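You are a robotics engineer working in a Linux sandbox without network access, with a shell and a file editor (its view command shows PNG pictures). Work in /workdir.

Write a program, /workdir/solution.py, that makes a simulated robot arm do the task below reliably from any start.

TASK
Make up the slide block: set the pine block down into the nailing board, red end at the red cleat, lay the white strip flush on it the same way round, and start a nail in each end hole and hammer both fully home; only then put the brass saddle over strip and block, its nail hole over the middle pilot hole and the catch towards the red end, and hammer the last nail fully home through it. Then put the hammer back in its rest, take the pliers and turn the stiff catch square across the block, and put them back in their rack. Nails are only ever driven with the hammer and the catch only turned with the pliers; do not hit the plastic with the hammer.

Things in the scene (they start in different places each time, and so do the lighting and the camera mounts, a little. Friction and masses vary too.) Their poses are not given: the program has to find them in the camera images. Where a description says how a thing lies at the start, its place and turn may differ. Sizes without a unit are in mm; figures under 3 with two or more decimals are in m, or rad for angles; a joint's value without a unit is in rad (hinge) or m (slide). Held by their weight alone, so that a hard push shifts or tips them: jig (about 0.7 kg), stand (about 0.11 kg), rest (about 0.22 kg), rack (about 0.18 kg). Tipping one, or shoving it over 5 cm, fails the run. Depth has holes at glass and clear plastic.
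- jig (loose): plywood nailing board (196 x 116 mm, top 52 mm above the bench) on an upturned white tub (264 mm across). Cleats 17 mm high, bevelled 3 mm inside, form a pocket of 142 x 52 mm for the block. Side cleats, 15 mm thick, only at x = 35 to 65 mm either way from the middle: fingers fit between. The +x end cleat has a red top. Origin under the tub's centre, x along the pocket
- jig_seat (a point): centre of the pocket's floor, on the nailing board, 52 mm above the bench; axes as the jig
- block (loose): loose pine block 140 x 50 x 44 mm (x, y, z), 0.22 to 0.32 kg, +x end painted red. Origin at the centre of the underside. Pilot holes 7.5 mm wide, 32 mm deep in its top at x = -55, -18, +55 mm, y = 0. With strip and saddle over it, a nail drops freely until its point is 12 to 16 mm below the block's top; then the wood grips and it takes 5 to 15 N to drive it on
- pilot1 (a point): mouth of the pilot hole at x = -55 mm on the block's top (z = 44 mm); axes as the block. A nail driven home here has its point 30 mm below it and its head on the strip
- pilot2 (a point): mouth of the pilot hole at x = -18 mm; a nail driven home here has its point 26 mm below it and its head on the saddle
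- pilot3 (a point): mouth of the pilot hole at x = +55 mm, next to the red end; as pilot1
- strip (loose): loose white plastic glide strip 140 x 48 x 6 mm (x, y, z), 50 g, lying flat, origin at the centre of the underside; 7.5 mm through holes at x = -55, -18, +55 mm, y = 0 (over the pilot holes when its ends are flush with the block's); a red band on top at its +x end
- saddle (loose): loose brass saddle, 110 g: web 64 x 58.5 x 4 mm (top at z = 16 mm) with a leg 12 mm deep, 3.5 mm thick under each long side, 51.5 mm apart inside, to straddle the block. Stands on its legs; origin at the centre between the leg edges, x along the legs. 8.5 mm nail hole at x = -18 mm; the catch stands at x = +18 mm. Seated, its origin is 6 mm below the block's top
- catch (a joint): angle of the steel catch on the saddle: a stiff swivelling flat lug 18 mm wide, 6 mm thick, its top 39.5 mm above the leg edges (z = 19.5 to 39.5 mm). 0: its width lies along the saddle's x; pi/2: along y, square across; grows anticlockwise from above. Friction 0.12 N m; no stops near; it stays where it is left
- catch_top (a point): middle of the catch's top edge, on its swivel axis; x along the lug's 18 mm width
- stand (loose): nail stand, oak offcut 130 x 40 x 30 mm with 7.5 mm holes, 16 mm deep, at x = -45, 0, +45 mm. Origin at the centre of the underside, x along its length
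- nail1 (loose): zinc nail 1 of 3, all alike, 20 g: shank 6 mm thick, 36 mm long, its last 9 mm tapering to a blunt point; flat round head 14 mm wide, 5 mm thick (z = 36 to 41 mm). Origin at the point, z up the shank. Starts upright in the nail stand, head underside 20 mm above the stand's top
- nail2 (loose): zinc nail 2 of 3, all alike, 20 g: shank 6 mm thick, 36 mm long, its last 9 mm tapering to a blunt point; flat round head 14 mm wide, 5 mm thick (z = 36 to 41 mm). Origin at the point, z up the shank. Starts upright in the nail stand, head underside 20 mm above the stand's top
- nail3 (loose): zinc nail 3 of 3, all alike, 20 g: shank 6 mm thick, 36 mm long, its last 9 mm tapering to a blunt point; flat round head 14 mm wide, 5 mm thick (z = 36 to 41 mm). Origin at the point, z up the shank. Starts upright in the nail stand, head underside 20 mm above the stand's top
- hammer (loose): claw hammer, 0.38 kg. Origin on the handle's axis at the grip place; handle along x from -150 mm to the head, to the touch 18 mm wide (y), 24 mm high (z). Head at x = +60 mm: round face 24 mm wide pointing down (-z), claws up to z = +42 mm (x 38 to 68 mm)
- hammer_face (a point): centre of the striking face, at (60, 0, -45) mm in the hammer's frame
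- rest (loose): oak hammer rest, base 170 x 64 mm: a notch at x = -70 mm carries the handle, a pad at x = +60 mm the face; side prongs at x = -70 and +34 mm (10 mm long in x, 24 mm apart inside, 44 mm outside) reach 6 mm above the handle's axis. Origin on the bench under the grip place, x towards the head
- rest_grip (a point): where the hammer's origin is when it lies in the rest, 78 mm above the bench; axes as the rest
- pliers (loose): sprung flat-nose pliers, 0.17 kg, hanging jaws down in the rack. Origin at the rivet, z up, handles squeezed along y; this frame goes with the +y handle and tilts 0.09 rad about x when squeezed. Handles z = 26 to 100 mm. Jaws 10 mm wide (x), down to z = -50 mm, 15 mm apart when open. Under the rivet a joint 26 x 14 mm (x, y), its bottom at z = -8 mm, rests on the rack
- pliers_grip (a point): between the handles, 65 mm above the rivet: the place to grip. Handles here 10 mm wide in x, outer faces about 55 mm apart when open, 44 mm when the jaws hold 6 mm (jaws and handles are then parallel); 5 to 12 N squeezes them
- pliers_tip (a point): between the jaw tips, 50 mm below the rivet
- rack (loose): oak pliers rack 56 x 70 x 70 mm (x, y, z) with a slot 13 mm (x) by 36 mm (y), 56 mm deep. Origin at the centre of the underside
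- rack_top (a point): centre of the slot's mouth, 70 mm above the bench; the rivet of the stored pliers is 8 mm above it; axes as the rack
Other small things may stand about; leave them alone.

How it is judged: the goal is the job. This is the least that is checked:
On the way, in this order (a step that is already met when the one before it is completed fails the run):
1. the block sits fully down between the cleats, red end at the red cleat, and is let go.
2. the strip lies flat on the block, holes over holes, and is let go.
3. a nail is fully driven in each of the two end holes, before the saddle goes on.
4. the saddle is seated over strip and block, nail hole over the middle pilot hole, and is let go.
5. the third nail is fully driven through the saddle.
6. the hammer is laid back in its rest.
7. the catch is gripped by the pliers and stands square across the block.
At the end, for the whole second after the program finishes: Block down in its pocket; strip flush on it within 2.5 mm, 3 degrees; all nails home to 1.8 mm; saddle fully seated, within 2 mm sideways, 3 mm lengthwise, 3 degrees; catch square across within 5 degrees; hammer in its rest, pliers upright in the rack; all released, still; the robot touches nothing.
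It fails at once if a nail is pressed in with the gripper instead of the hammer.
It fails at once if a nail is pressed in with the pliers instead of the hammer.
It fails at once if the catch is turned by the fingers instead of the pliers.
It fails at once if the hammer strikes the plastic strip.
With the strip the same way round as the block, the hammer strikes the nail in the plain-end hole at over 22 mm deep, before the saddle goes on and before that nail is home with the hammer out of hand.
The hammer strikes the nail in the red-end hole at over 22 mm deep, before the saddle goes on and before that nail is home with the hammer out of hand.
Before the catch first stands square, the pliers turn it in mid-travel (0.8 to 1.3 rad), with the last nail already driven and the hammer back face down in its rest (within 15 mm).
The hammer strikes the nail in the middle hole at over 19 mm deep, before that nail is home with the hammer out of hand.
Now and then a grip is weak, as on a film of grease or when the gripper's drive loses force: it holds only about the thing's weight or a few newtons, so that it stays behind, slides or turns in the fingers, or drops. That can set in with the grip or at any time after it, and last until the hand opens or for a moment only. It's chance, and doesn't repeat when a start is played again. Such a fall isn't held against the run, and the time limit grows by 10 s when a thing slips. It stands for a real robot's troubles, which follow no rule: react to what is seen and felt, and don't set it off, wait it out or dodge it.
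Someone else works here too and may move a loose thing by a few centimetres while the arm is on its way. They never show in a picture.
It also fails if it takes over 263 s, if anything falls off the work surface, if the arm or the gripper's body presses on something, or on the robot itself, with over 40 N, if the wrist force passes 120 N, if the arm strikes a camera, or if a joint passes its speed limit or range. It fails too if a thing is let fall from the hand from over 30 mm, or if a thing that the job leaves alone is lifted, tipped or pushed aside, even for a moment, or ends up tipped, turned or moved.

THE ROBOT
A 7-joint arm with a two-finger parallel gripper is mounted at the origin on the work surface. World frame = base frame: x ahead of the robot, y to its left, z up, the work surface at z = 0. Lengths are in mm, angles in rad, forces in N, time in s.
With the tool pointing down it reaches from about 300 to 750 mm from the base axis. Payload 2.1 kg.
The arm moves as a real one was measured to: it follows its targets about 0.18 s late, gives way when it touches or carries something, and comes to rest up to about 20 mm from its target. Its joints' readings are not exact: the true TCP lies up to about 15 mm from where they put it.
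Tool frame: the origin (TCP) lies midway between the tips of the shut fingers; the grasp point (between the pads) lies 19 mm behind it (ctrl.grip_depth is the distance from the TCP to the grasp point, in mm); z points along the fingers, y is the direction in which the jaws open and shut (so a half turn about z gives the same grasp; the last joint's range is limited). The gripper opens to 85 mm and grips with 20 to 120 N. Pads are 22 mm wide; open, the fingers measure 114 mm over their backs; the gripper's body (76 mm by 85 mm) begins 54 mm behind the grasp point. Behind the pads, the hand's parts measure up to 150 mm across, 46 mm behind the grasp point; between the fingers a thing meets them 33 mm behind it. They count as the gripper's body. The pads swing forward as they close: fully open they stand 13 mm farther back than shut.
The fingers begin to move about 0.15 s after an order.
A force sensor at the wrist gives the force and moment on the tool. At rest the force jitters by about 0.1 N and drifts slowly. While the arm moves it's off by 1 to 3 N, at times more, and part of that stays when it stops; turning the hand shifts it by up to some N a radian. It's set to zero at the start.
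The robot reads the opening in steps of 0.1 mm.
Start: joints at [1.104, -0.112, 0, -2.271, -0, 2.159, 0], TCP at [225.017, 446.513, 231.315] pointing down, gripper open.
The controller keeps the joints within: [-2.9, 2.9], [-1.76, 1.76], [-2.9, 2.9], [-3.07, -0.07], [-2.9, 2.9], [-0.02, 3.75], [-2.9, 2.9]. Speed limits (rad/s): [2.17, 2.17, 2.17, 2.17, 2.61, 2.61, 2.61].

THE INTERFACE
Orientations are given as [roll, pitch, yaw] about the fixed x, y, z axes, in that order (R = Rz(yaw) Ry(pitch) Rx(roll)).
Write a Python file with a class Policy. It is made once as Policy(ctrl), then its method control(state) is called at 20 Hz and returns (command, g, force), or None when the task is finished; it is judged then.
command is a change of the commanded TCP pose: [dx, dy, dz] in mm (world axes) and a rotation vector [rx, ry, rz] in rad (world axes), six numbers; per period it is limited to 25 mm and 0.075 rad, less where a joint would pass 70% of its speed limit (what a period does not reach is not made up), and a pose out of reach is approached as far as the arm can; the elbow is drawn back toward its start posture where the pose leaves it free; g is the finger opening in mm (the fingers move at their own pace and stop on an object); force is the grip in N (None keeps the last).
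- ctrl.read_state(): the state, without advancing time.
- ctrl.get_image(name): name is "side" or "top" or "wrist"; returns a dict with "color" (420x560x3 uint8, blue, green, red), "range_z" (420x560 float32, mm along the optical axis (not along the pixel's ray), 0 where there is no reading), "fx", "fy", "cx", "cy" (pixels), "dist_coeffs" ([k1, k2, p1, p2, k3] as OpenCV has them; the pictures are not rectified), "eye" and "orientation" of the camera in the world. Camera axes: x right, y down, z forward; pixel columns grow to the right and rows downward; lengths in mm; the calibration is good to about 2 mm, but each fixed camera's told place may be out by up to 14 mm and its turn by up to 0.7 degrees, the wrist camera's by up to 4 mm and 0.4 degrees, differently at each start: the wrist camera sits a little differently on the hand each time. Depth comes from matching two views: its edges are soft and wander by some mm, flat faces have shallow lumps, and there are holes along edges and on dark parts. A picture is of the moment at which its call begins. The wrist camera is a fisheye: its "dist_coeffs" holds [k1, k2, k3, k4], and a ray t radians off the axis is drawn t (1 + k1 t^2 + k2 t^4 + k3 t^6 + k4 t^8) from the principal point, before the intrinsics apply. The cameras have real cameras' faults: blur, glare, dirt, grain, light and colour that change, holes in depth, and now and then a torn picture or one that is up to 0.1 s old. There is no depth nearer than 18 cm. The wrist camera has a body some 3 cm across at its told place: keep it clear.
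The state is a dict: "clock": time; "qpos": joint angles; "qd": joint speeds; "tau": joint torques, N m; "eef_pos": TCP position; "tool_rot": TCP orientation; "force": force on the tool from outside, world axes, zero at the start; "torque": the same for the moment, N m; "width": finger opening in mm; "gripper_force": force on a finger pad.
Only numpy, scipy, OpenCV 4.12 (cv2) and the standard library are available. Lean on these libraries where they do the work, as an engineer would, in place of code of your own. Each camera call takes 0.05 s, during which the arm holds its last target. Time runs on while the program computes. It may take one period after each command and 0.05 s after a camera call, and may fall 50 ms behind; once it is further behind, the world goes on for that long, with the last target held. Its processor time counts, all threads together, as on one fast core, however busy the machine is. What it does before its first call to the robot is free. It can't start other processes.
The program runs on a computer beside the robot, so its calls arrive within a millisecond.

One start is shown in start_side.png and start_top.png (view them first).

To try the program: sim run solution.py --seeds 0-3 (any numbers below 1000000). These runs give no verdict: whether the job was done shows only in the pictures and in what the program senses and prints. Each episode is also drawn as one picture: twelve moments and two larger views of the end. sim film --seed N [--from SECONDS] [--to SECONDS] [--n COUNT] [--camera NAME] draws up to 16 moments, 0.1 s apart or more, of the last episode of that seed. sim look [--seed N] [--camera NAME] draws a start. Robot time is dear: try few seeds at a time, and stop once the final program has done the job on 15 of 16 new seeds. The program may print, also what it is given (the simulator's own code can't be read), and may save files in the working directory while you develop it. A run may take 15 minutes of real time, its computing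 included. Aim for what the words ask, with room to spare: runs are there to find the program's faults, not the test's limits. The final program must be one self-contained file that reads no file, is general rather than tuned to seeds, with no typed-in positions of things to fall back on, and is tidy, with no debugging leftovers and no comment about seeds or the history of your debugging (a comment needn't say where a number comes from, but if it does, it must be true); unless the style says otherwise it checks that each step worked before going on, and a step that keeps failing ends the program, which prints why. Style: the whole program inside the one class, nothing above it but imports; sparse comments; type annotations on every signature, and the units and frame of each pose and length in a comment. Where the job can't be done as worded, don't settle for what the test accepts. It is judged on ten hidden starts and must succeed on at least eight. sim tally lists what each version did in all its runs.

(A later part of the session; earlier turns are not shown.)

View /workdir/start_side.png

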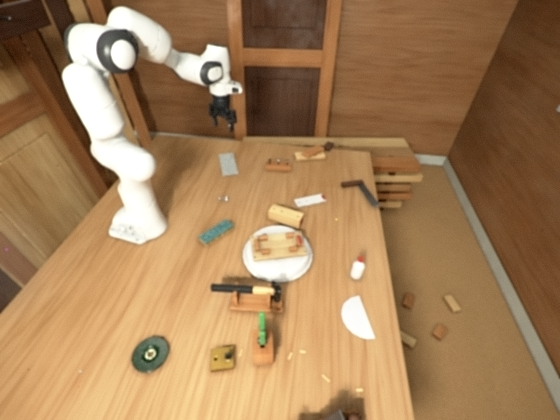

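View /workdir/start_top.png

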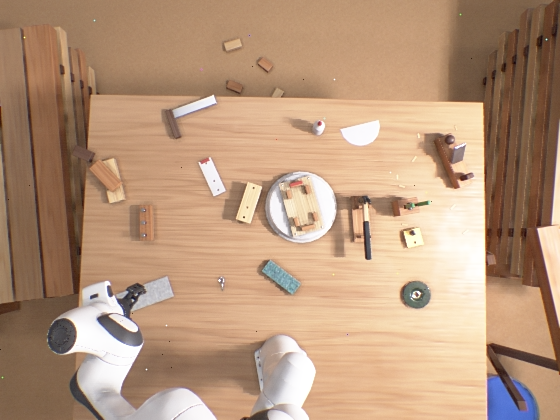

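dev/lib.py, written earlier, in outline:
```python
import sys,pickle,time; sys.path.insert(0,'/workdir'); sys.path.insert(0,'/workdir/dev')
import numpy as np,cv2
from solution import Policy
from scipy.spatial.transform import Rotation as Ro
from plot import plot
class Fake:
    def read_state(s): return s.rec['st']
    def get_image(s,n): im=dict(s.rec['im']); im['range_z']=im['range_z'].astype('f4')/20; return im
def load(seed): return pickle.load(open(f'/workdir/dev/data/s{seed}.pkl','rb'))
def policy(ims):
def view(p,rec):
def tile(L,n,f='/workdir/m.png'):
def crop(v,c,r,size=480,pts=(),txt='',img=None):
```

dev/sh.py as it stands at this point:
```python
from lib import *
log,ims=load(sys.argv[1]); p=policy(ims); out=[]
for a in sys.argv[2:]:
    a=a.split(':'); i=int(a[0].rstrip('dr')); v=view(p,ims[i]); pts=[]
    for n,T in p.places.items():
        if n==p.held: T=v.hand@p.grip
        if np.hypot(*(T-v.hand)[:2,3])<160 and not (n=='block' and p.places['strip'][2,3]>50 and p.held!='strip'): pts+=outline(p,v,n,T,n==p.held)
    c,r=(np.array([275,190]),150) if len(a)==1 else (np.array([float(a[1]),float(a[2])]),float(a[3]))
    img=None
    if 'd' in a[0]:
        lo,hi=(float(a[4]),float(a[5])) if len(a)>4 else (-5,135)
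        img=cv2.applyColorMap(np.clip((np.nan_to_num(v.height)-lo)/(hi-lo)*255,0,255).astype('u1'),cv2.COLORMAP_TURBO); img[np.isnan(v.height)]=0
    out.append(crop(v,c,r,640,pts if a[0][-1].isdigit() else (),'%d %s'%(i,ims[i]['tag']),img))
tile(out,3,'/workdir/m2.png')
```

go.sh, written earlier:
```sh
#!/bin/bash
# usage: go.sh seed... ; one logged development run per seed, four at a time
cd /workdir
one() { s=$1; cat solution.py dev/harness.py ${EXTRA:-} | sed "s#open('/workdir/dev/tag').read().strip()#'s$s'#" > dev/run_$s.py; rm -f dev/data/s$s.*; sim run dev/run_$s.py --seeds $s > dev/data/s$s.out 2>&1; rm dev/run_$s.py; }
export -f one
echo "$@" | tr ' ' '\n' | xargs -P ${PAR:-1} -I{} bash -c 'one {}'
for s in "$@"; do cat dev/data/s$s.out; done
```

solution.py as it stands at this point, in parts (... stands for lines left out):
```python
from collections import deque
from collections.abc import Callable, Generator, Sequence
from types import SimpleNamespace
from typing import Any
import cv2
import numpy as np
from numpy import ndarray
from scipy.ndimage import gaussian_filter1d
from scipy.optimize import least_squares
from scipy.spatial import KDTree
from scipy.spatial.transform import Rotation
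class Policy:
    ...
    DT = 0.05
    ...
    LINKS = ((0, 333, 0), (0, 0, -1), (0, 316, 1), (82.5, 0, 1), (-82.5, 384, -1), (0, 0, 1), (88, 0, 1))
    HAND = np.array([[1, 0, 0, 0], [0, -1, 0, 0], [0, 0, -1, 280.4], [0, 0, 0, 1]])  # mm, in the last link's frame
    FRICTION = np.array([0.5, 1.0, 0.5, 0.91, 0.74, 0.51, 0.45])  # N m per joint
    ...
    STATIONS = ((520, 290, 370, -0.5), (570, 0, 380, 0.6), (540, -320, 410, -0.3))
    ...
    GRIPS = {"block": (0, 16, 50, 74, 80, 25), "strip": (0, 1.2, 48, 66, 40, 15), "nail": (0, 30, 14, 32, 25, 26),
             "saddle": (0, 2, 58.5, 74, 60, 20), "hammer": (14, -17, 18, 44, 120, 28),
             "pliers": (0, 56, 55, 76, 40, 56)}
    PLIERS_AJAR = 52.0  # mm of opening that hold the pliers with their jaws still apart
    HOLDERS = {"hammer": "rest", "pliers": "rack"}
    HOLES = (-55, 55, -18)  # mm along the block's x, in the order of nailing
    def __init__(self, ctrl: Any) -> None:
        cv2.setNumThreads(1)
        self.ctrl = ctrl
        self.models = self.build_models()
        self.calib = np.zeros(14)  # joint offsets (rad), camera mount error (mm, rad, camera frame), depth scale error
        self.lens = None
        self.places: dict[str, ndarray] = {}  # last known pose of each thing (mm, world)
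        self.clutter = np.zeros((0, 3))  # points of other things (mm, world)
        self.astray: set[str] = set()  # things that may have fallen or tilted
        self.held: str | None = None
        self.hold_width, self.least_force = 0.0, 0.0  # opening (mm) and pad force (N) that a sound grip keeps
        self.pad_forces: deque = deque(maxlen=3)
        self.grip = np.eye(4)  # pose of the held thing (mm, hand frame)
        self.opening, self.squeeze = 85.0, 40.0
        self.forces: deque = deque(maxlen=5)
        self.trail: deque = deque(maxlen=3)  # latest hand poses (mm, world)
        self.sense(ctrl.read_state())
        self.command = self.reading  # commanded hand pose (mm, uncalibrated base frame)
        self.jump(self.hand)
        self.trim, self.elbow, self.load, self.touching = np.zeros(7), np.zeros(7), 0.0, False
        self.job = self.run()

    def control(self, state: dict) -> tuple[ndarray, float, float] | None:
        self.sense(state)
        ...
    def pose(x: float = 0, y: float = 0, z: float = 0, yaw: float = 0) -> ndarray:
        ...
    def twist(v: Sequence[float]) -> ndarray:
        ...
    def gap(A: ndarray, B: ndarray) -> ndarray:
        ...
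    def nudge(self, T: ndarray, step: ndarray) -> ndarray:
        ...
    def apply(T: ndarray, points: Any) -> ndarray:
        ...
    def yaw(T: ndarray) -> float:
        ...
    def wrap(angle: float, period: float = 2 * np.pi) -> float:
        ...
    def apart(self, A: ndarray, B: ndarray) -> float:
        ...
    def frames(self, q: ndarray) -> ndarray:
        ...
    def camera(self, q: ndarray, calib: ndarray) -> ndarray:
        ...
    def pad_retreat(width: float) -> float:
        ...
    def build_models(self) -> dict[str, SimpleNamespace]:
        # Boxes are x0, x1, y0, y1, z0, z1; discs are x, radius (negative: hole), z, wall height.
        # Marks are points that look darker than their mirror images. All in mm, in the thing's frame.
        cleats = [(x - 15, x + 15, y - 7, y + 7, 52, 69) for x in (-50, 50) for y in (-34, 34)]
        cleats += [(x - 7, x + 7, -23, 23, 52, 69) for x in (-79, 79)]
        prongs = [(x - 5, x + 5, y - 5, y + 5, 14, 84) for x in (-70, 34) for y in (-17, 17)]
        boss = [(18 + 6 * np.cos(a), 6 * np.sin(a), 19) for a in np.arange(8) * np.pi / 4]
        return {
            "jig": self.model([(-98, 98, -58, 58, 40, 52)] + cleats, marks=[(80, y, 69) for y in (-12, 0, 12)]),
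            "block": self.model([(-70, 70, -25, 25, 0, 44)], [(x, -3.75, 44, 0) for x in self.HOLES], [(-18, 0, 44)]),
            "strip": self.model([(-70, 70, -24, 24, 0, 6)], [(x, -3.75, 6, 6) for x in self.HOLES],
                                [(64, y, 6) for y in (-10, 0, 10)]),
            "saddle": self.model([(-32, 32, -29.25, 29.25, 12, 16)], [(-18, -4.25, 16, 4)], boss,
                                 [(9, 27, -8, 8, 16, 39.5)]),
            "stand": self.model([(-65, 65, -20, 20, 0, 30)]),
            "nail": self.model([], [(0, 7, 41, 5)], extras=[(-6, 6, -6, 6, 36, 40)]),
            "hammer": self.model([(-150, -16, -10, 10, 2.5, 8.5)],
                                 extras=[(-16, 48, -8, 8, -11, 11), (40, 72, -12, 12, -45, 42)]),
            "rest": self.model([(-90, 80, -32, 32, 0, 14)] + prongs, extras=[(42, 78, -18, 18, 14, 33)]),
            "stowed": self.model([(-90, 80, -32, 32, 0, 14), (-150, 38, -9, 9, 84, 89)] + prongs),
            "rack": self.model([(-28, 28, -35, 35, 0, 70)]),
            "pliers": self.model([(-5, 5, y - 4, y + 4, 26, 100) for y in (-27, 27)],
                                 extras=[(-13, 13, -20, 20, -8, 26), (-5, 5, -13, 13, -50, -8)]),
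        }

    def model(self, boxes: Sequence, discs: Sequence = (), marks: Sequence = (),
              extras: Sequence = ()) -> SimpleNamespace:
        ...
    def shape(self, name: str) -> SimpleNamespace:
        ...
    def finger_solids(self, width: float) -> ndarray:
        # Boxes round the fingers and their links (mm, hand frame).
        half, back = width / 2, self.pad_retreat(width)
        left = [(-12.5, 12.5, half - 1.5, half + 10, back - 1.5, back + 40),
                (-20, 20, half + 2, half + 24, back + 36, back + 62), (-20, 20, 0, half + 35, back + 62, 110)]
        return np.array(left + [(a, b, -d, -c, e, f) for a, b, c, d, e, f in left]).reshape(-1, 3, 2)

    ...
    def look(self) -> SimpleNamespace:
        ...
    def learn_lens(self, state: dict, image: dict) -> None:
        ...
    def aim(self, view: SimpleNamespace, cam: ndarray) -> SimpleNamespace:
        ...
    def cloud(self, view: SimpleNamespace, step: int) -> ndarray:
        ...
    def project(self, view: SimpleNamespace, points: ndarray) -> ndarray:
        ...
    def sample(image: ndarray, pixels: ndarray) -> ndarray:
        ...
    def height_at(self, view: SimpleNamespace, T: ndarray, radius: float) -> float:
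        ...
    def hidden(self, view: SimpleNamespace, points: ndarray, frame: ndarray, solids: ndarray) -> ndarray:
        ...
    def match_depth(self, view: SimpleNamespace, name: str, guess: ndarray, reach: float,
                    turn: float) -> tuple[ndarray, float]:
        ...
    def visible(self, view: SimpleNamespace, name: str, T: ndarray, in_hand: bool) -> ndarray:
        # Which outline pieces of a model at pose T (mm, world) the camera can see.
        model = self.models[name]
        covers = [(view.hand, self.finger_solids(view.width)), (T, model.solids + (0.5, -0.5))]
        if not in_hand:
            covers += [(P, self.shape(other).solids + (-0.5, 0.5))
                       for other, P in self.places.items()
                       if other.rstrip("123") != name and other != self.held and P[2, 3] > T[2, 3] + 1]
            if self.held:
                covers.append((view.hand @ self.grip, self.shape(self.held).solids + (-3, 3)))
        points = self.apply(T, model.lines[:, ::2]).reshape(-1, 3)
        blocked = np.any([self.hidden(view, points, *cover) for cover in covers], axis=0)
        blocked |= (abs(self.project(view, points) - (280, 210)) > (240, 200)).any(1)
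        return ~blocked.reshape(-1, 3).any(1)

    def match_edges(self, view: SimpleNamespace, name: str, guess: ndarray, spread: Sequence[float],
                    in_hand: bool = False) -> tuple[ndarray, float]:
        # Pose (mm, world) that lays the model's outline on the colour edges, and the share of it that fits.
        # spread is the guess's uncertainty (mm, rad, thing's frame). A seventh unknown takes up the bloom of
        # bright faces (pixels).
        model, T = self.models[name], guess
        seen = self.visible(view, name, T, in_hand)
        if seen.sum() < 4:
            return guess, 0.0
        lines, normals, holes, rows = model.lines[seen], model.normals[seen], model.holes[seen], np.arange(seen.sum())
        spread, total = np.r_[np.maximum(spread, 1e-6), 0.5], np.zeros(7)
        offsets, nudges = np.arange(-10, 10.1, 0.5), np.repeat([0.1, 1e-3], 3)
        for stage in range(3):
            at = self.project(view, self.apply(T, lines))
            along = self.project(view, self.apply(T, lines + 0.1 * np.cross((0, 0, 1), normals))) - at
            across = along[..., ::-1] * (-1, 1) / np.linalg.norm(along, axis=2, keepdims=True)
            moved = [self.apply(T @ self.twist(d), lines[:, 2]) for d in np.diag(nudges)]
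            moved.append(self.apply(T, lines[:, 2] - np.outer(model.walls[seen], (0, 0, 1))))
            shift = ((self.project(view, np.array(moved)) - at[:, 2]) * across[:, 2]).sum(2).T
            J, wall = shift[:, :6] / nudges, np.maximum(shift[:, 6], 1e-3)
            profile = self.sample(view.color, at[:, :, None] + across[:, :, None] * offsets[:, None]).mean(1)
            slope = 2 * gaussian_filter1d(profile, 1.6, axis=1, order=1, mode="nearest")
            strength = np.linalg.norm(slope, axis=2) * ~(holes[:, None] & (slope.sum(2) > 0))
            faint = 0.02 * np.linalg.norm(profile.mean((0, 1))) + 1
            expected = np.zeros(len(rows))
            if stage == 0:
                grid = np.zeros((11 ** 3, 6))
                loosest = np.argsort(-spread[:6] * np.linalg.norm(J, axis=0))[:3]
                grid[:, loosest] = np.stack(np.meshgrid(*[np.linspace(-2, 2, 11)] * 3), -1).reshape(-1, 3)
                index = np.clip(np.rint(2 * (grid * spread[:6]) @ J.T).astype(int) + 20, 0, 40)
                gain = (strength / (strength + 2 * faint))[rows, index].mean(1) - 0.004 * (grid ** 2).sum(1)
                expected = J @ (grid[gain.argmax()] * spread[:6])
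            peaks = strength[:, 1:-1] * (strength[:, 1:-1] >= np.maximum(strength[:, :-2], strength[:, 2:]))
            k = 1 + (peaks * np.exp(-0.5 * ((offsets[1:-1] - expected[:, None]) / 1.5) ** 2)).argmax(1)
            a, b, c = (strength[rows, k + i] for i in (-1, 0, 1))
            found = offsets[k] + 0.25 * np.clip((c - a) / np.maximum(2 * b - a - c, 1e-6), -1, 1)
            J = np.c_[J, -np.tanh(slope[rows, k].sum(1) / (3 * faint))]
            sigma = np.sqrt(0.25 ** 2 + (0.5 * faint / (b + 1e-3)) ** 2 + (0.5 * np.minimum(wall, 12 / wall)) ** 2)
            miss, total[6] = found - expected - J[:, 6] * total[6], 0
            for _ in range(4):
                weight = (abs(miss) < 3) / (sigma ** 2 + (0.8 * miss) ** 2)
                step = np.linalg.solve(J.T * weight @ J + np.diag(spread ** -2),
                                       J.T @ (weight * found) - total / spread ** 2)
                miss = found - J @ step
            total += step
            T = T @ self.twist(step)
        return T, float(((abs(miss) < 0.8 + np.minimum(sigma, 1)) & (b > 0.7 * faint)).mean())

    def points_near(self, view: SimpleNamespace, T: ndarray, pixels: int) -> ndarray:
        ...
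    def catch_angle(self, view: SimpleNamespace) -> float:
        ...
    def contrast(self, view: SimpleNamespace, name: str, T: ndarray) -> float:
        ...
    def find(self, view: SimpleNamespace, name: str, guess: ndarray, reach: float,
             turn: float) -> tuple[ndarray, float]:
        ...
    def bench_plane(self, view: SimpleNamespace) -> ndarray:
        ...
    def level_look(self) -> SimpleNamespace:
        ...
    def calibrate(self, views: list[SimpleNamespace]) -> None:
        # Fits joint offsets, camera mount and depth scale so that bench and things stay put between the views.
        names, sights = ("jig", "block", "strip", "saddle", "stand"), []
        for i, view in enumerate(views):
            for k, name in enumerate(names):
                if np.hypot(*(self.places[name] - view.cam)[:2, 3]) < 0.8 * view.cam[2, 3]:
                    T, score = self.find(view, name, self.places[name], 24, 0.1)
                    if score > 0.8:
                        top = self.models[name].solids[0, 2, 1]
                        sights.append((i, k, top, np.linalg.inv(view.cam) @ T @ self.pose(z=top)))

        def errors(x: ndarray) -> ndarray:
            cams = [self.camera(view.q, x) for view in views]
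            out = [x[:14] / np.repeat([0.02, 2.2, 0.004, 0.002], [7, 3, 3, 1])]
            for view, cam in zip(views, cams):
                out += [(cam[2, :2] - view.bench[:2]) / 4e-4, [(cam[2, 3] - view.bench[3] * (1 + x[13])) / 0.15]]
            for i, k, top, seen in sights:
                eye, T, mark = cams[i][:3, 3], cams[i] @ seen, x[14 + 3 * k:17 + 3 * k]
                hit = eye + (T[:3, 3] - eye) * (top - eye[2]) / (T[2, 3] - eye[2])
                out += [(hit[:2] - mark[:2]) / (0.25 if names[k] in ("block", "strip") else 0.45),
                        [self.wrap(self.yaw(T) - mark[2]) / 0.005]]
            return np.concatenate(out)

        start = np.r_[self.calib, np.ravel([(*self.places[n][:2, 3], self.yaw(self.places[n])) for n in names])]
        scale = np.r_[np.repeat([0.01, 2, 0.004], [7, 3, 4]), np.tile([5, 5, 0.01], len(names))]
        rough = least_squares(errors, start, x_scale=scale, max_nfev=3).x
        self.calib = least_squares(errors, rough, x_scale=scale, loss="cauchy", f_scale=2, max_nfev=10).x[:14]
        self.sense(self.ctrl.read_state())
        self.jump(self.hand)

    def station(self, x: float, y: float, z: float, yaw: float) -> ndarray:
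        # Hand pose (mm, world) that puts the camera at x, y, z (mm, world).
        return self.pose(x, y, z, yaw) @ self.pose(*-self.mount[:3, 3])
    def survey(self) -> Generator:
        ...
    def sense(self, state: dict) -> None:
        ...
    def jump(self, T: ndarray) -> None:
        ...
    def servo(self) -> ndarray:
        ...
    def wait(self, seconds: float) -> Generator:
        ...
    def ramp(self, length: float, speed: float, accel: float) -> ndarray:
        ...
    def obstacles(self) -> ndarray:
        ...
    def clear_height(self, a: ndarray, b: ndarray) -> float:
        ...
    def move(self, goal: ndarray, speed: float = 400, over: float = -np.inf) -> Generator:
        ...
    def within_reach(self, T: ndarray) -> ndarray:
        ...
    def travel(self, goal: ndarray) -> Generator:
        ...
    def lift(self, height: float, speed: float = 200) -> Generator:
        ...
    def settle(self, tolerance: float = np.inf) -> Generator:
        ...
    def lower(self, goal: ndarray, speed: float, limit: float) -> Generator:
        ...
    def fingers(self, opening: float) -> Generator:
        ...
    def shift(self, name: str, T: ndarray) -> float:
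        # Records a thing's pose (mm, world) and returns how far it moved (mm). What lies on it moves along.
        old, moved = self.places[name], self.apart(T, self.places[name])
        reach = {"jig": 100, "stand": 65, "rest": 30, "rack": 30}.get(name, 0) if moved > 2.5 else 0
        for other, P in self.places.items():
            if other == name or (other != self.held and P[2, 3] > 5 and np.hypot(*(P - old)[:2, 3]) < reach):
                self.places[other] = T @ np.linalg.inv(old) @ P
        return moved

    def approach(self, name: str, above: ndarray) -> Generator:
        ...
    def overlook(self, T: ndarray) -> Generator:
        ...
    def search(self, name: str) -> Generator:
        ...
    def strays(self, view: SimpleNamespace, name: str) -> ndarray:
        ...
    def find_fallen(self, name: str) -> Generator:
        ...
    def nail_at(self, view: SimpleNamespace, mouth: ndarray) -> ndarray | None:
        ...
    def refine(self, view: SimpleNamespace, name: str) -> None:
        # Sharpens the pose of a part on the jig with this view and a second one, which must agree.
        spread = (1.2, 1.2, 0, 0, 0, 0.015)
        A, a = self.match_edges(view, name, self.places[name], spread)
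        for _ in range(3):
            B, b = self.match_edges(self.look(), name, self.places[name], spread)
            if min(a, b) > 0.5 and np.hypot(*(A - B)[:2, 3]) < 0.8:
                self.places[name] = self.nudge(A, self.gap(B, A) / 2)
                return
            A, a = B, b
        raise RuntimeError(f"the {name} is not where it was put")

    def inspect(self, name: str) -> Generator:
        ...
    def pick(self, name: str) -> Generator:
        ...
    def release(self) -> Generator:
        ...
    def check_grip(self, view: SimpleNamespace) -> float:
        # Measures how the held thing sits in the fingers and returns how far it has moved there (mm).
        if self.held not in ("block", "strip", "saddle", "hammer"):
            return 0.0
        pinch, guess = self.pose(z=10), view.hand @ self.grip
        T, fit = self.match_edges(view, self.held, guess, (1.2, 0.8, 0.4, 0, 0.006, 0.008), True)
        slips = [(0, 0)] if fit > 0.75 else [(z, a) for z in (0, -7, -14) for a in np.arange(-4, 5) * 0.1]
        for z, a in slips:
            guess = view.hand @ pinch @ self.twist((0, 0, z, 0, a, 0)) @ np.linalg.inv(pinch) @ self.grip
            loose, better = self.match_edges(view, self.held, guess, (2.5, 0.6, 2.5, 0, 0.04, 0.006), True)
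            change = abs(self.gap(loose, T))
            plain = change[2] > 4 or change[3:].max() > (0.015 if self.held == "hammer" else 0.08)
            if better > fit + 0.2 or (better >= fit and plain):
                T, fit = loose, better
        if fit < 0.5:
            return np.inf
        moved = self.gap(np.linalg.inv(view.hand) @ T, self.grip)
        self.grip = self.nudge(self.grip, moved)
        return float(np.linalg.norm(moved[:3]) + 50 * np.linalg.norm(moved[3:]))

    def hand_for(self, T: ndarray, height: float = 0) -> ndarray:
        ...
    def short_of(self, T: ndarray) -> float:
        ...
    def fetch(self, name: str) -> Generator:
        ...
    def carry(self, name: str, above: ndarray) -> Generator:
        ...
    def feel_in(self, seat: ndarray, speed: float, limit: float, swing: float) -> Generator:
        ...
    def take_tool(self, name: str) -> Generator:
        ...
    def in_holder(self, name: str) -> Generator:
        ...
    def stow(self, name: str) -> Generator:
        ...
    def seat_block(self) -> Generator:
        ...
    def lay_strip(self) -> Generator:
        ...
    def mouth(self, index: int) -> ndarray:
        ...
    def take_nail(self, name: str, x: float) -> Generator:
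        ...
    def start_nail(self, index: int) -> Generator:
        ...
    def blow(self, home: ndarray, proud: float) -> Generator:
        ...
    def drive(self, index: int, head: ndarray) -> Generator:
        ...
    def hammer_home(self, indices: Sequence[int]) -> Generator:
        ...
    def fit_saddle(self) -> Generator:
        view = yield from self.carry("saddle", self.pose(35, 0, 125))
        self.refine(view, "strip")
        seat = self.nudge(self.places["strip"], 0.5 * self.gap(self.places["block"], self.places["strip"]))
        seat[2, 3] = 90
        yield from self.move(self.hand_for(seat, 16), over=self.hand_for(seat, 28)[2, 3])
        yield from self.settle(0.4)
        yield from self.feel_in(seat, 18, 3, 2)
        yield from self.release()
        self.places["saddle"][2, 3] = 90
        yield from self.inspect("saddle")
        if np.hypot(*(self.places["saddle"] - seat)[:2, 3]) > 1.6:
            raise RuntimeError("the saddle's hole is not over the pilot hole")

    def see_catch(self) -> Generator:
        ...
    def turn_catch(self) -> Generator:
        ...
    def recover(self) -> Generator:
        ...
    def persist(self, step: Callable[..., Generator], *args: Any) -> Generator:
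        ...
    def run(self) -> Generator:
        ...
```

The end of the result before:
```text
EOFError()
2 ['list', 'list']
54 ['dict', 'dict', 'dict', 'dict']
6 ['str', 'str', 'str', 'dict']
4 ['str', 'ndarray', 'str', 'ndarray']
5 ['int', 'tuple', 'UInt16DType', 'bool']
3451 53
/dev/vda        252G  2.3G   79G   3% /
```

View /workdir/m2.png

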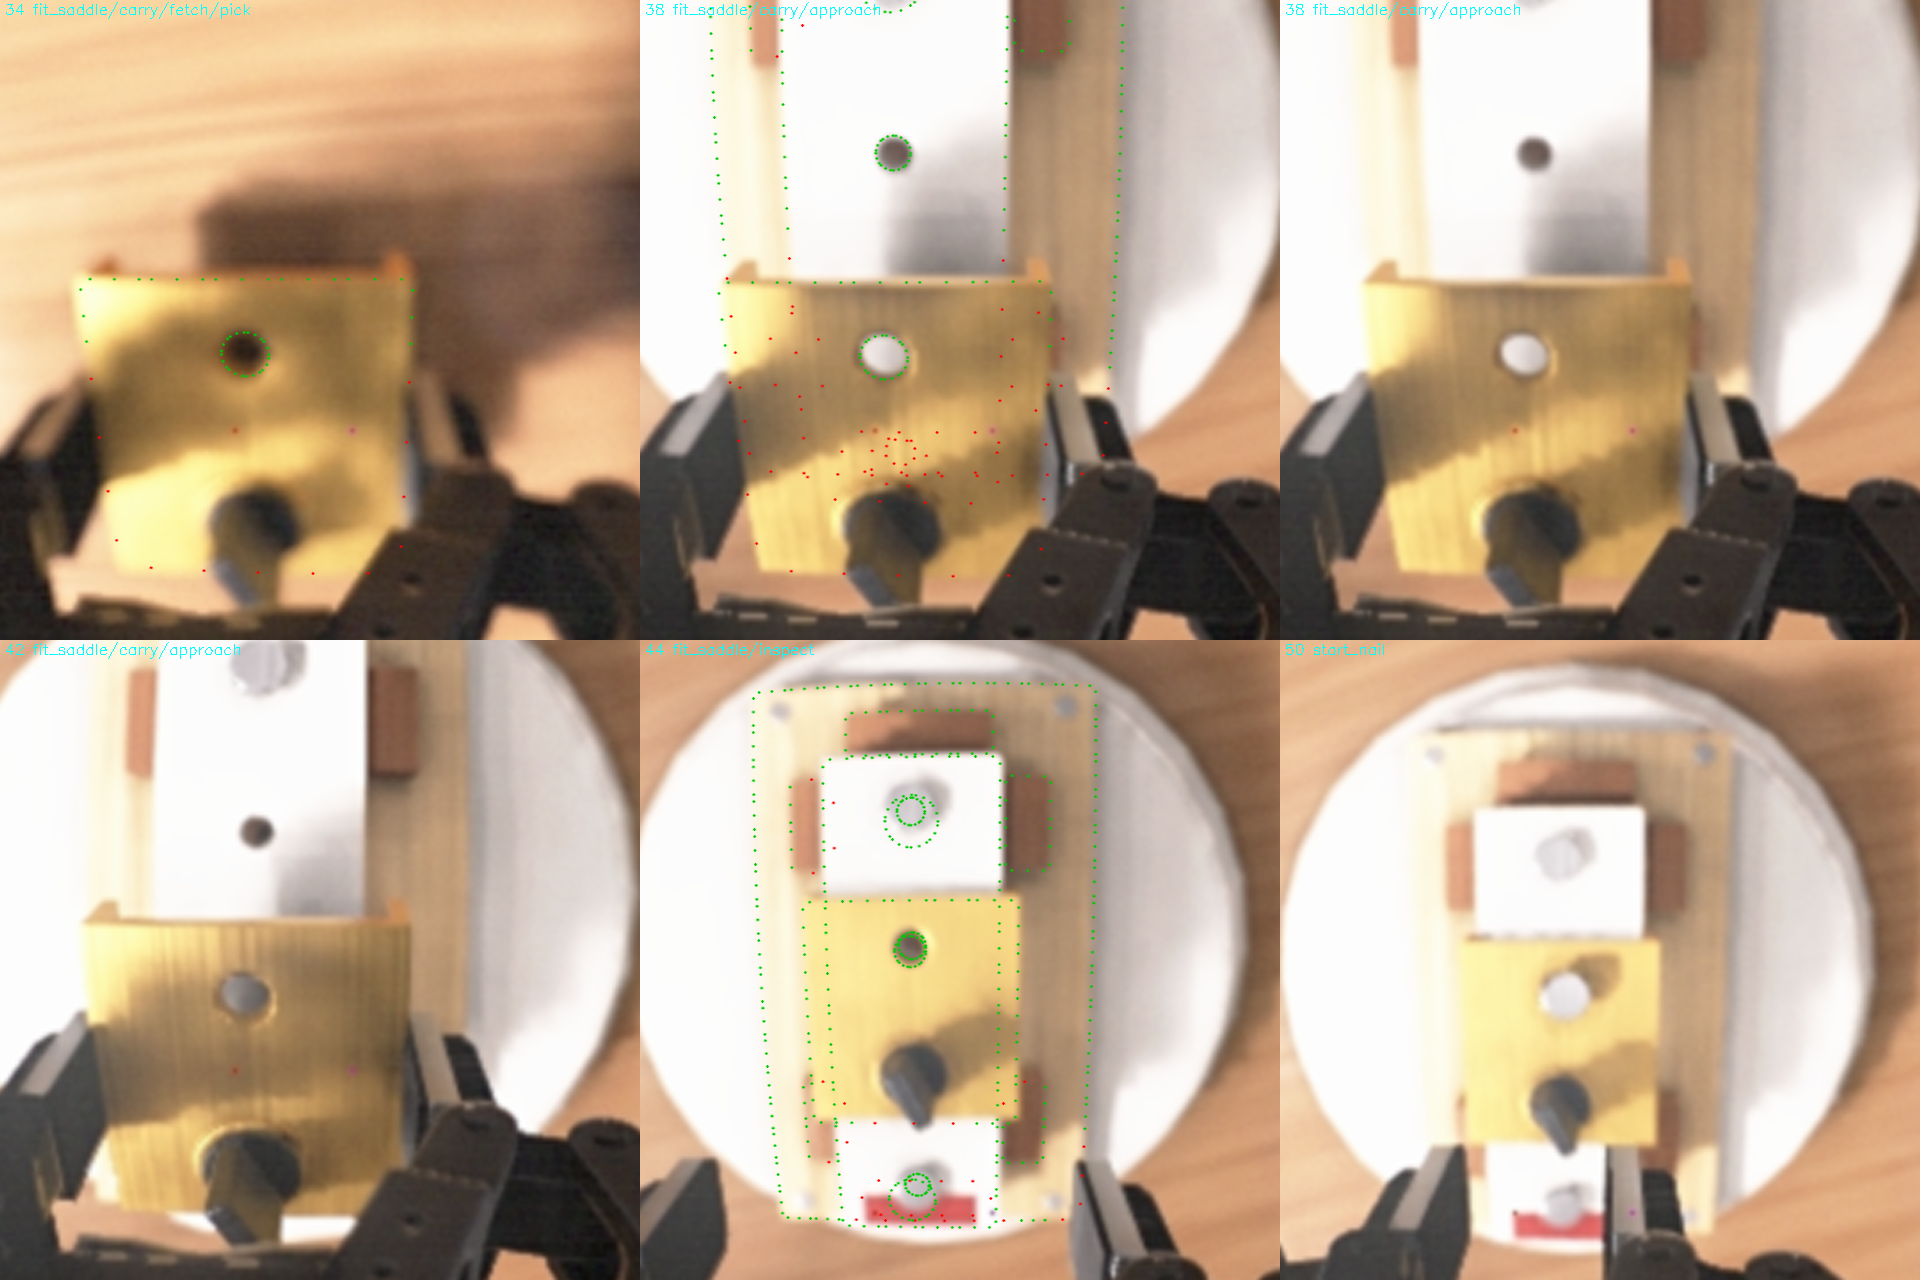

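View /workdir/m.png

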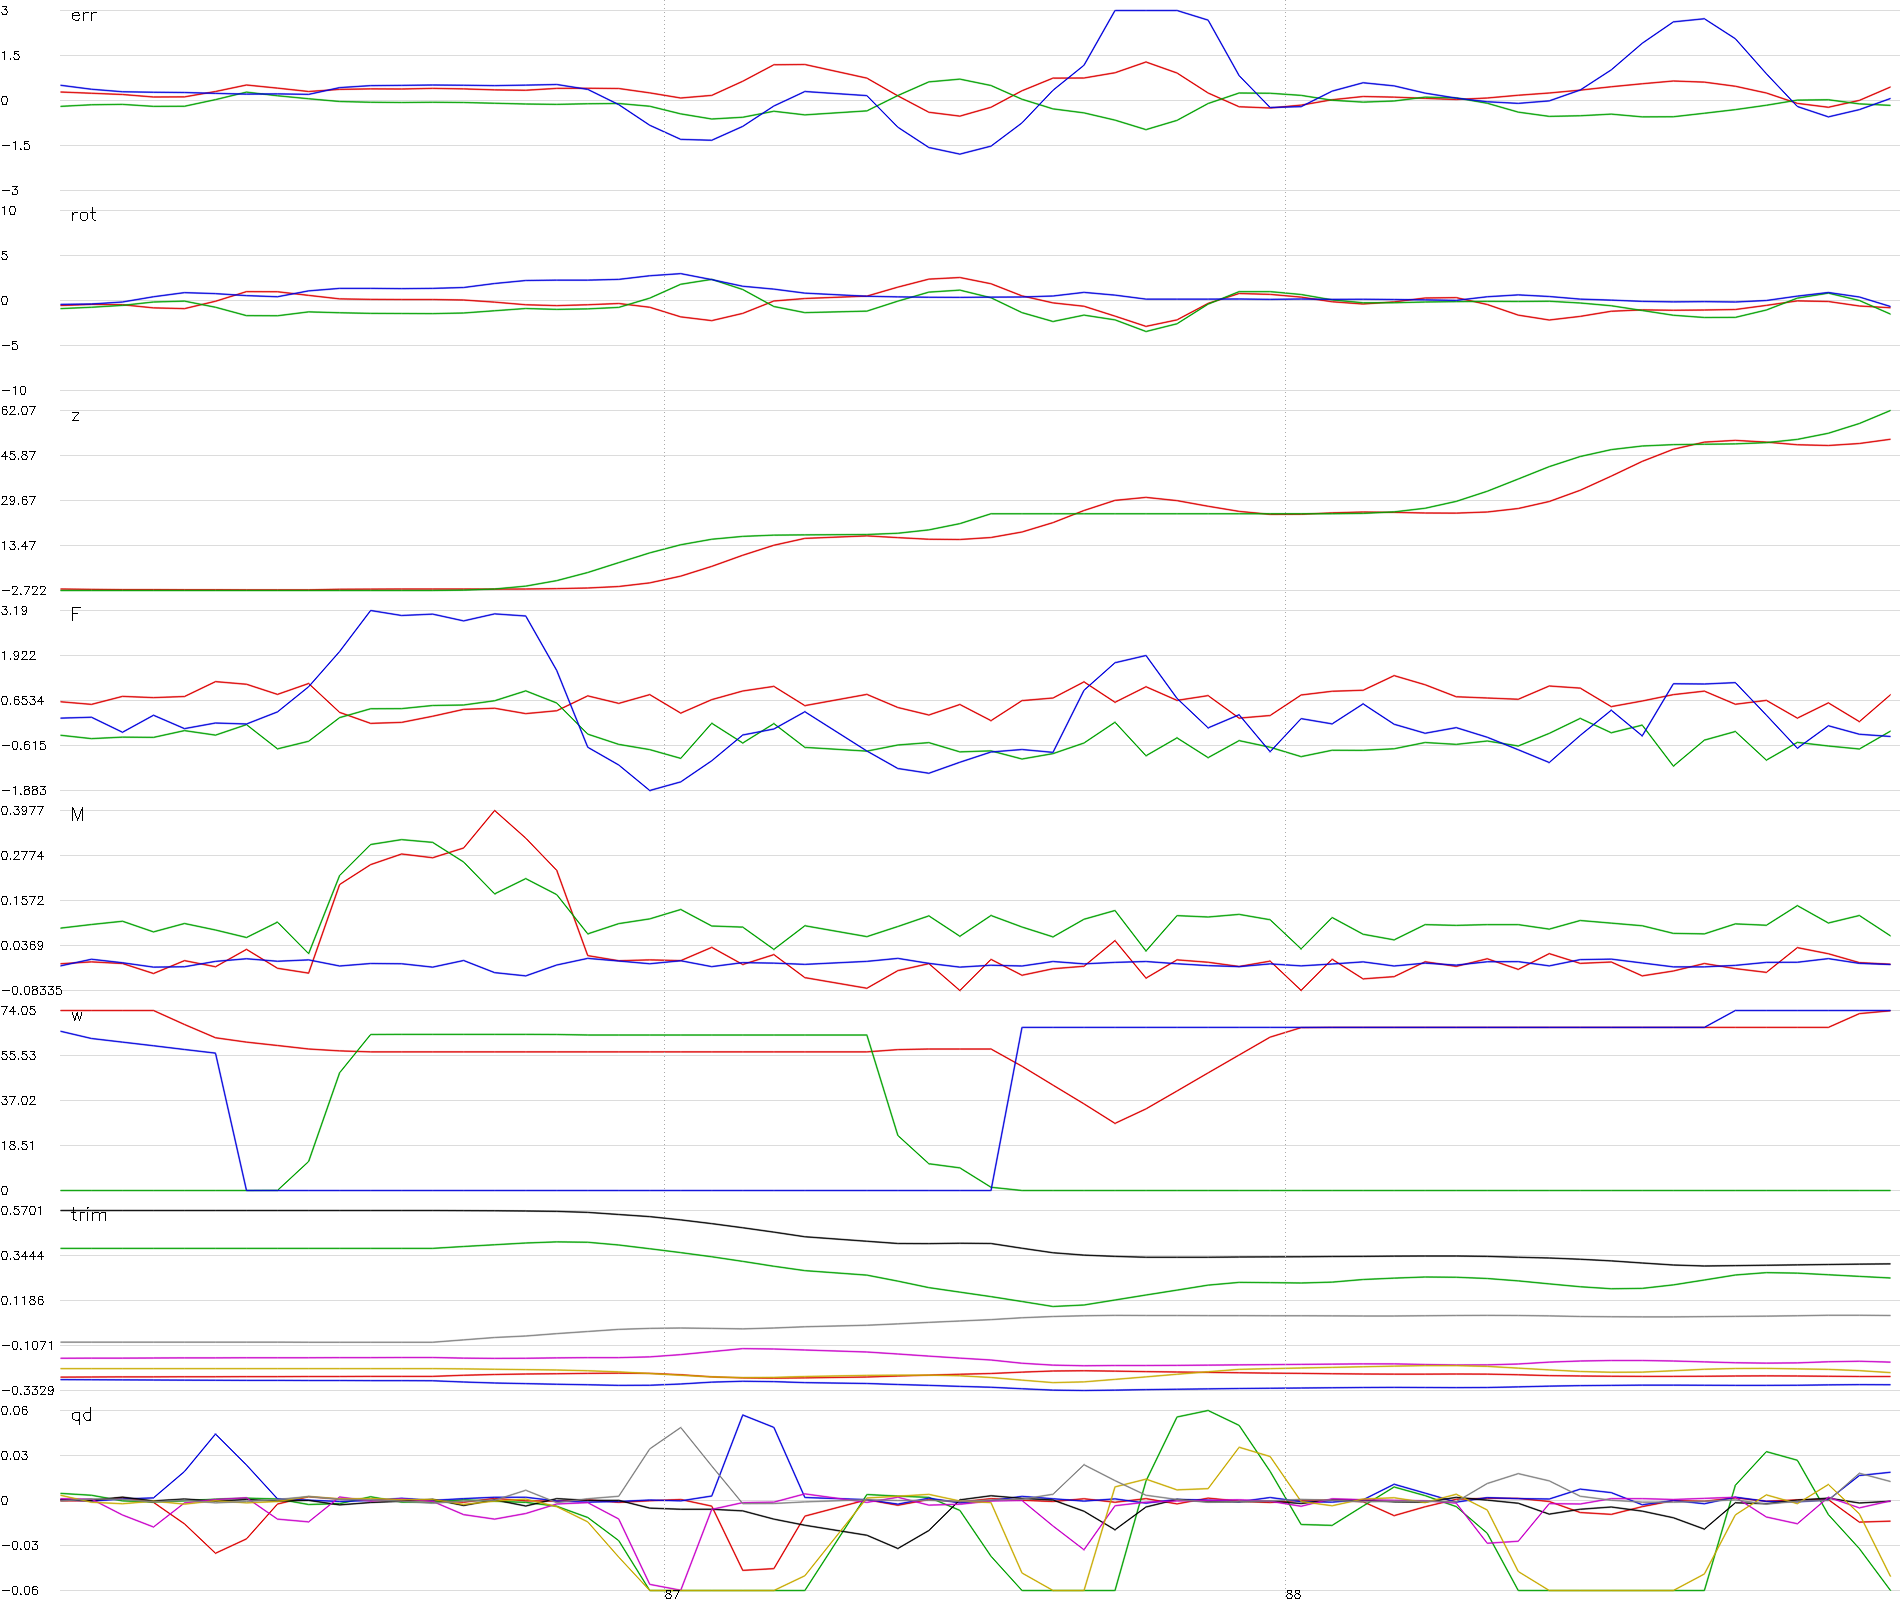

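```bash
cd /workdir && python3 - <<'E'
s=open('solution.py').read()
s=s.replace("""        left = [(-12.5, 12.5, half - 1.5, half + 10, back - 1.5, back + 40),
                (-20, 20, half + 2, half + 24, back + 36, back + 62), (-20, 20, 0, half + 35, back + 62, 110)]""",
"""        left = [(-12.5, 12.5, half, half + 10, back - 1.5, back + 40),
                (-20, 20, half + 2, half + 24, back + 36, back + 62), (-20, 20, 0, half + 35, 75, 110)]""")
s=s.replace("covers = [(view.hand, self.finger_solids(view.width)), (T,","covers = [(view.hand, self.finger_solids(view.width + (4 if in_hand else -3))), (T,")
s=s.replace("lines, normals, holes, rows = model.lines[seen], model.normals[seen], model.holes[seen], np.arange(seen.sum())",
"lines, normals, rows = model.lines[seen], model.normals[seen], np.arange(seen.sum())\n        dark = model.holes[seen] & (not in_hand or name == \"block\")")
s=s.replace("~(holes[:, None] & (slope.sum(2) > 0))","~(dark[:, None] & (slope.sum(2) > 0))")
s=s.replace("[(9, 27, -8, 8, 16, 39.5)]","[(11, 25, -6, 6, 16, 39.5)]")
old=s[s.index("        slips = [(0, 0)] if fit > 0.75"):s.index("        if fit < 0.5:\n            return np.inf")]
new='''        if self.held == "hammer" and fit > 0.7:
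            T, fit = self.match_edges(view, self.held, T, (2.5, 0.6, 1.5, 0, 0.04, 0.006), True)
        bar = fit + 0.15
        for z, a in [(z, a) for z in (0, -7, -14) for a in np.arange(-4, 5) * 0.1 if fit < 0.75]:
            guess = view.hand @ pinch @ self.twist((0, 0, z, 0, a, 0)) @ np.linalg.inv(pinch) @ self.grip
            loose, better = self.match_edges(view, self.held, guess, (2.5, 0.6, 2.5, 0, 0.04, 0.006), True)
            if better > bar:
                T, fit, bar = loose, better, better
'''
s=s.replace(old,new)
open('solution.py','w').write(s)
E
cat > dev/g1.py <<'E'
from lib import *
log,ims=load(sys.argv[1]); p=policy(ims)
f=lambda T:np.r_[T[:3,3],Ro.from_matrix(T[:3,:3]).as_rotvec()*100]
good={}
for i,r in enumerate(ims):
    if r['held'] in('block','strip','saddle','hammer'):
        v=view(p,r)
        if 'pick' in r['tag']: good[p.held]=p.grip.copy()
        p.grip=good[p.held].copy(); T,fit=p.match_edges(v,p.held,v.hand@p.grip,(1.2,.8,.4,0,.006,.008),True); n=p.visible(v,p.held,T,True).sum()
        m=p.check_grip(v); g=p.grip.copy(); print(i,p.held,n,'%.2f %.1f'%(fit,m),f(g),end=' | ')
        for z,a in((4,0),(8,0),(0,.08),(0,-.15),(5,.25)):
            pin=p.pose(z=10); p.grip=pin@p.twist((0,0,z,0,a,0))@np.linalg.inv(pin)@g; m=p.check_grip(v); print(np.round((f(p.grip)-f(g))[[0,2,4]],1) if np.isfinite(m) else 'inf',end=' ')
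        print()
E
python3 dev/g1.py 0;  python3 dev/sh.py 0 34:275:230:90 38:275:230:90 40:275:230:90
```

View /workdir/m2.png

```text
6 block 34 0.85 0.7 [ -0.29  -0.63 -13.18  -0.     0.06  -0.14] | [-1.8 -0.2  3.6] [-1.8 -0.1  3.5] [-3.7 -0.1  7.1] [-2.4 -0.2  4.7] [-1.   0.1  1.9] 
7 block 34 1.00 0.4 [  0.    -0.08 -13.36  -0.     0.12   0.21] | [-0.4  2.5 -0.3] [ 0.1  0.1 -0.2] [-3.7 -0.1  6.8] [  6.3   1.6 -13.9] [-1.5 -0.5  3.1] 
12 strip 36 0.95 0.6 [-0.53 -0.45  1.3   0.    0.19  0.17] | [-0.6  3.5 -0.1] [ 0.   0.1 -0.2] [-0.9 -0.2  7.8] [-0.1 -0.4  1.1] [-0.1 -0.8  2.1] 
13 strip 38 0.92 0.5 [-0.75 -0.24  1.33  0.    0.51  0.25] | [-0.2  3.2 -0.2] [ 0.4  0.6 -5.2] [-0.9 -0.4  7.6] [ 0.2  1.3 -5.3] [ 0.2  0.1 -2.3] 
14 strip 38 0.92 0.4 [-0.76 -0.19  1.28  0.    0.53  0.31] | [-0.2  3.2 -0.2] [-0.1 -0.   1. ] [-0.9 -0.4  7.6] [ 0.3  1.3 -5.3] [ 0.3  0.2 -2.7] 
28 hammer 26 1.00 1.0 [-14.47   0.54  17.07   0.     0.26   0.13] | [-0.6  2.6 -1.6] [-1.2  4.9 -2.2] [ 0.1 -0.3 -0. ] [-0.2  0.7 -0.6] [-0.5  2.5 -2.1] 
29 hammer 26 0.96 1.4 [-14.88   0.31  17.15  -0.    -0.26   0.02] | [-0.6  3.  -1.5] [-1.4  6.1 -1.9] [-0.1  0.3  1.2] [ 0.8 -2.1 -3.7] [-0.5  2.6 -2.1] 
30 hammer 26 0.96 2.1 [-14.87   0.16  16.47  -0.01  -2.23  -0.23] | [-0.6  2.6 -2.2] [-1.3  6.  -2.2] [-0.   0.6  0. ] [ 0.8 -2.1 -3.9] [-0.7  2.6 -2.3] 
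31 hammer 26 0.92 2.1 [-14.44   0.61  16.8   -0.    -2.32   0.06] | [-0.6  2.7 -2.2] [-1.4  5.8 -2.5] [-0.   0.   0.3] [ 1.2 -3.  -5. ] [-0.6  2.8 -2.4] 
34 saddle 21 0.76 0.5 [-0.58 -0.24  2.1   0.    0.08  0.35] | [  4.8   1.7 -25.3] [ 0.4 -0.2 -1.3] [-1.8 -0.   7.9] [  3.1   0.5 -14.9] [-1.1  0.2  4.5] 
37 saddle 21 0.67 0.5 [ 0.13 -0.23  2.56  0.   -0.06  0.43] | [  4.1  -0.1 -18.2] [  4.5   2.  -24.6] [-1.9  0.   7.8] [  3.1   0.5 -14.9] [  2.9   1.2 -14.8] 
38 saddle 21 1.00 1.1 [ 0.25 -0.55  2.21  0.   -0.13 -0.79] | [-1.5  3.9 -0.1] [ 0.7 -0.5 -2.4] [-1.9 -0.4  7.8] [  2.9   0.2 -14.7] [ 0.  -0.8  1. ] 
39 saddle 21 1.00 1.0 [ 0.22 -0.54  2.28  0.   -0.13 -0.72] | [-1.4  3.9 -0. ] [ 0.5 -0.2 -2. ] [-1.9 -0.4  7.8] [  2.8   0.3 -14.7] [-0.1 -0.4  0.6] 
40 saddle 21 0.86 0.3 [ 0.18 -0.21  2.52 -0.   -0.11 -0.08] | [-2.   0.5  6.5] [-1.5 -0.1  5.3] [-2.2  0.1  7.8] [  3.    0.5 -14.8] [-1.2  0.4  3.9] 
41 saddle 21 0.81 0.5 [ 0.03 -0.36  2.62 -0.   -0.02  0.19] | [-1.4  3.5 -0.3] [-3.8 -0.3 14.1] [-2.2  0.1  7.9] [-3.  -0.2 11.2] [-3.1 -0.4 11.5] 
42 saddle 21 0.86 0.3 [ 0.09 -0.14  2.52 -0.   -0.1  -0.02] | [-1.3  3.5 -0.2] [ 0.3  0.7 -3.3] [-2.   0.1  7.9] [  3.    0.7 -14.7] [ 0.8 -0.1 -4.3] 
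43 saddle 21 0.81 0.3 [ 0.14 -0.19  2.53 -0.   -0.09  0.  ] | [-1.4  3.6 -0.2] [-1.8 -0.5  6.5] [-2.1  0.   7.8] [  3.    0.6 -14.8] [-1.   0.2  3.1] 
52 hammer 26 1.00 0.9 [-14.37   0.52  16.94   0.     0.44   0.08] | [-0.6  2.5 -1.4] [-1.2  5.1 -1.9] [ 0.1 -0.2  0.1] [-0.1  0.6 -0.5] [-0.5  2.2 -2. ]
```

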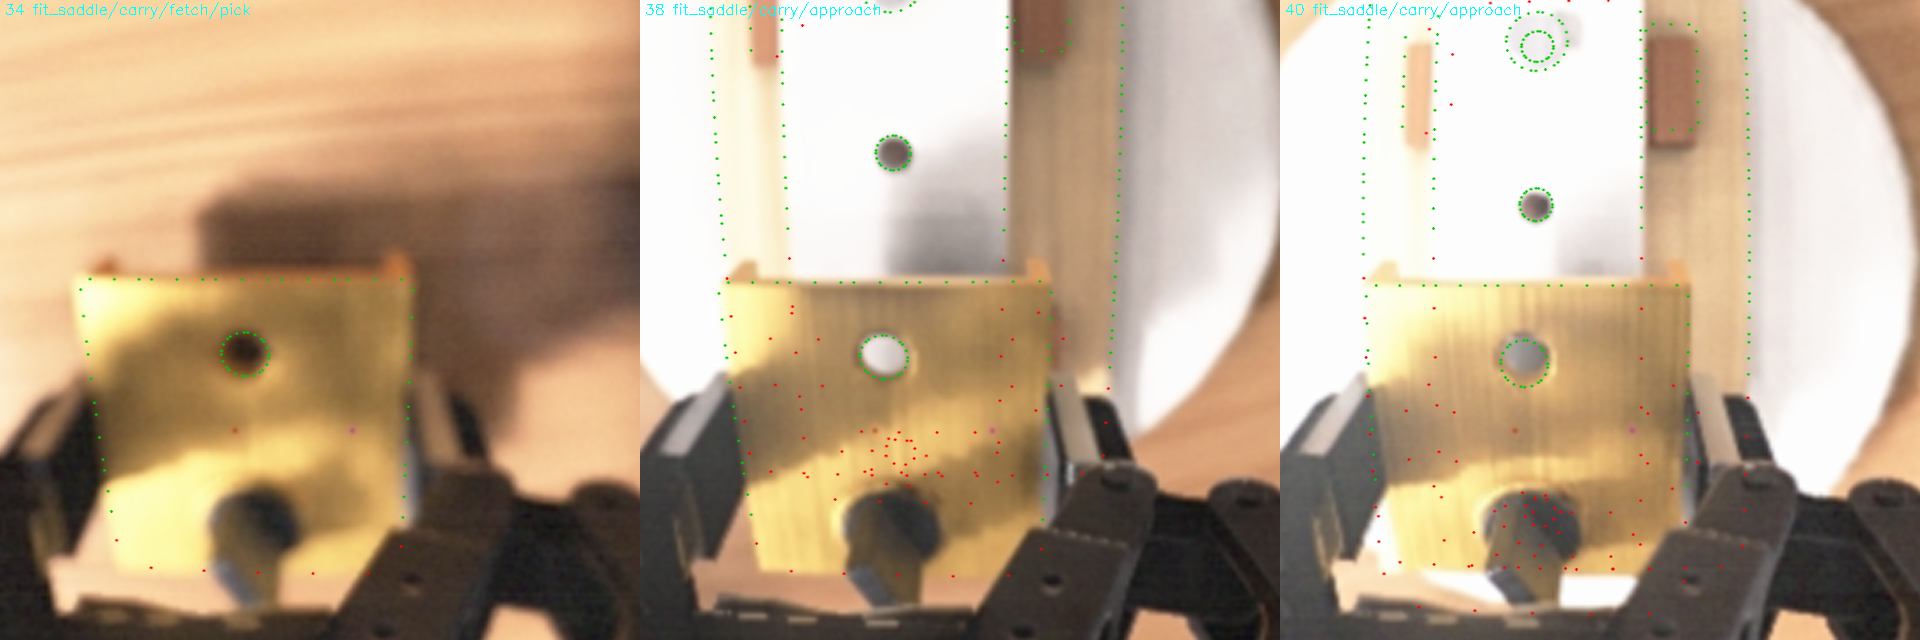

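```bash
cd /workdir && python3 - <<'E'
s=open('solution.py').read()
s=s.replace("if moved > 2.5 else 0","if moved > 6 else 0")
s=s.replace("""        A, a = self.match_edges(view, name, self.places[name], spread)
        for _ in range(3):
            B, b = self.match_edges(self.look(), name, self.places[name], spread)
""","""        guess, score = self.match_depth(view, name, self.places[name], 8, 0)
        if score < 0.8 or self.apart(guess, self.places[name]) < 2.5:
            guess = self.places[name]
        A, a = self.match_edges(view, name, guess, spread)
        for _ in range(3):
            B, b = self.match_edges(self.look(), name, guess, spread)
""")
s=s.replace("""        self.jump(self.hand)
        raise RuntimeError(f"the {self.held} will not go down")""","""        self.jump(self.hand)
        name = self.held
        if name not in self.HOLDERS:
            yield from self.release()
            self.astray.add(name)
        raise RuntimeError(f"the {name} will not go down")""")
s=s.replace("""        seat = self.nudge(self.places["strip"], 0.5 * self.gap(self.places["block"], self.places["strip"]))
        seat[2, 3] = 90
""","""        seat = self.pose(z=-6) @ self.places["strip"]
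""")
open('solution.py','w').write(s)
E
PAR=4 bash dev/go.sh 1 2 3 4
```

```text
seed 1: ran (34.28 s, 0.48 s of it while the program computed)
  peaks (forces smoothed over 0.04 s; joint_speed as a share of its limit): {'wrist_N': 11.89, 'joint_speed': 0.52}
  printed:
    lay_strip, try 1: the block is not where it was put
    lay_strip, try 2: the block is not where it was put
    lay_strip, try 3: the block is not where it was put
    lay_strip, try 4: the block is not where it was put
    lay_strip, try 5: the block is not where it was put
    Stopped: lay_strip keeps failing: the block is not where it was put
seed 1 drawn, picture: /workdir/pics/film_10_1.png
1 run
seed 2: ran (58.31 s, 0.56 s of it while the program computed)
  peaks (forces smoothed over 0.04 s; joint_speed as a share of its limit): {'wrist_N': 13.44, 'joint_speed': 0.52}; upsets: ['block was moved 19 mm at 8.5 s']
  printed:
    seat_block, try 1: the block does not sit fully down
    seat_block, try 2: the block does not sit fully down
    seat_block, try 3: the block slides in the fingers
    seat_block, try 4: the grip on the block is weak
    seat_block, try 5: the block does not sit fully down
    Stopped: seat_block keeps failing: the block does not sit fully down
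seed 2 drawn, picture: /workdir/pics/film_11_2.png
1 run
seed 3: ran (138.95 s, 0.55 s of it while the program computed)
  peaks (forces smoothed over 0.04 s; joint_speed as a share of its limit): {'wrist_N': 11.0, 'joint_speed': 0.53}; upsets: ['block was moved 25 mm at 1.5 s']
  printed:
    fit_saddle, try 1: the saddle will not go down
    fit_saddle, try 2: the saddle will not go down
    fit_saddle, try 3: the saddle will not go down
    fit_saddle, try 4: the saddle will not go down
    fit_saddle, try 5: the saddle will not go down
    Stopped: fit_saddle keeps failing: the saddle will not go down
seed 3 drawn, picture: /workdir/pics/film_13_3.png
1 run
seed 4: ran (62.56 s, 0.56 s of it while the program computed)
  peaks (forces smoothed over 0.04 s; joint_speed as a share of its limit): {'wrist_N': 9.47, 'joint_speed': 0.52}
  printed:
    start_nail, try 1: nail2 is not standing in its hole
    start_nail, try 2: nail2 is not in the stand
    start_nail, try 3: nail2 is not in the stand
    start_nail, try 4: nail2 is not in the stand
    start_nail, try 5: nail2 is not in the stand
    Stopped: start_nail keeps failing: nail2 is not in the stand
seed 4 drawn, picture: /workdir/pics/film_12_4.png
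1 run
```

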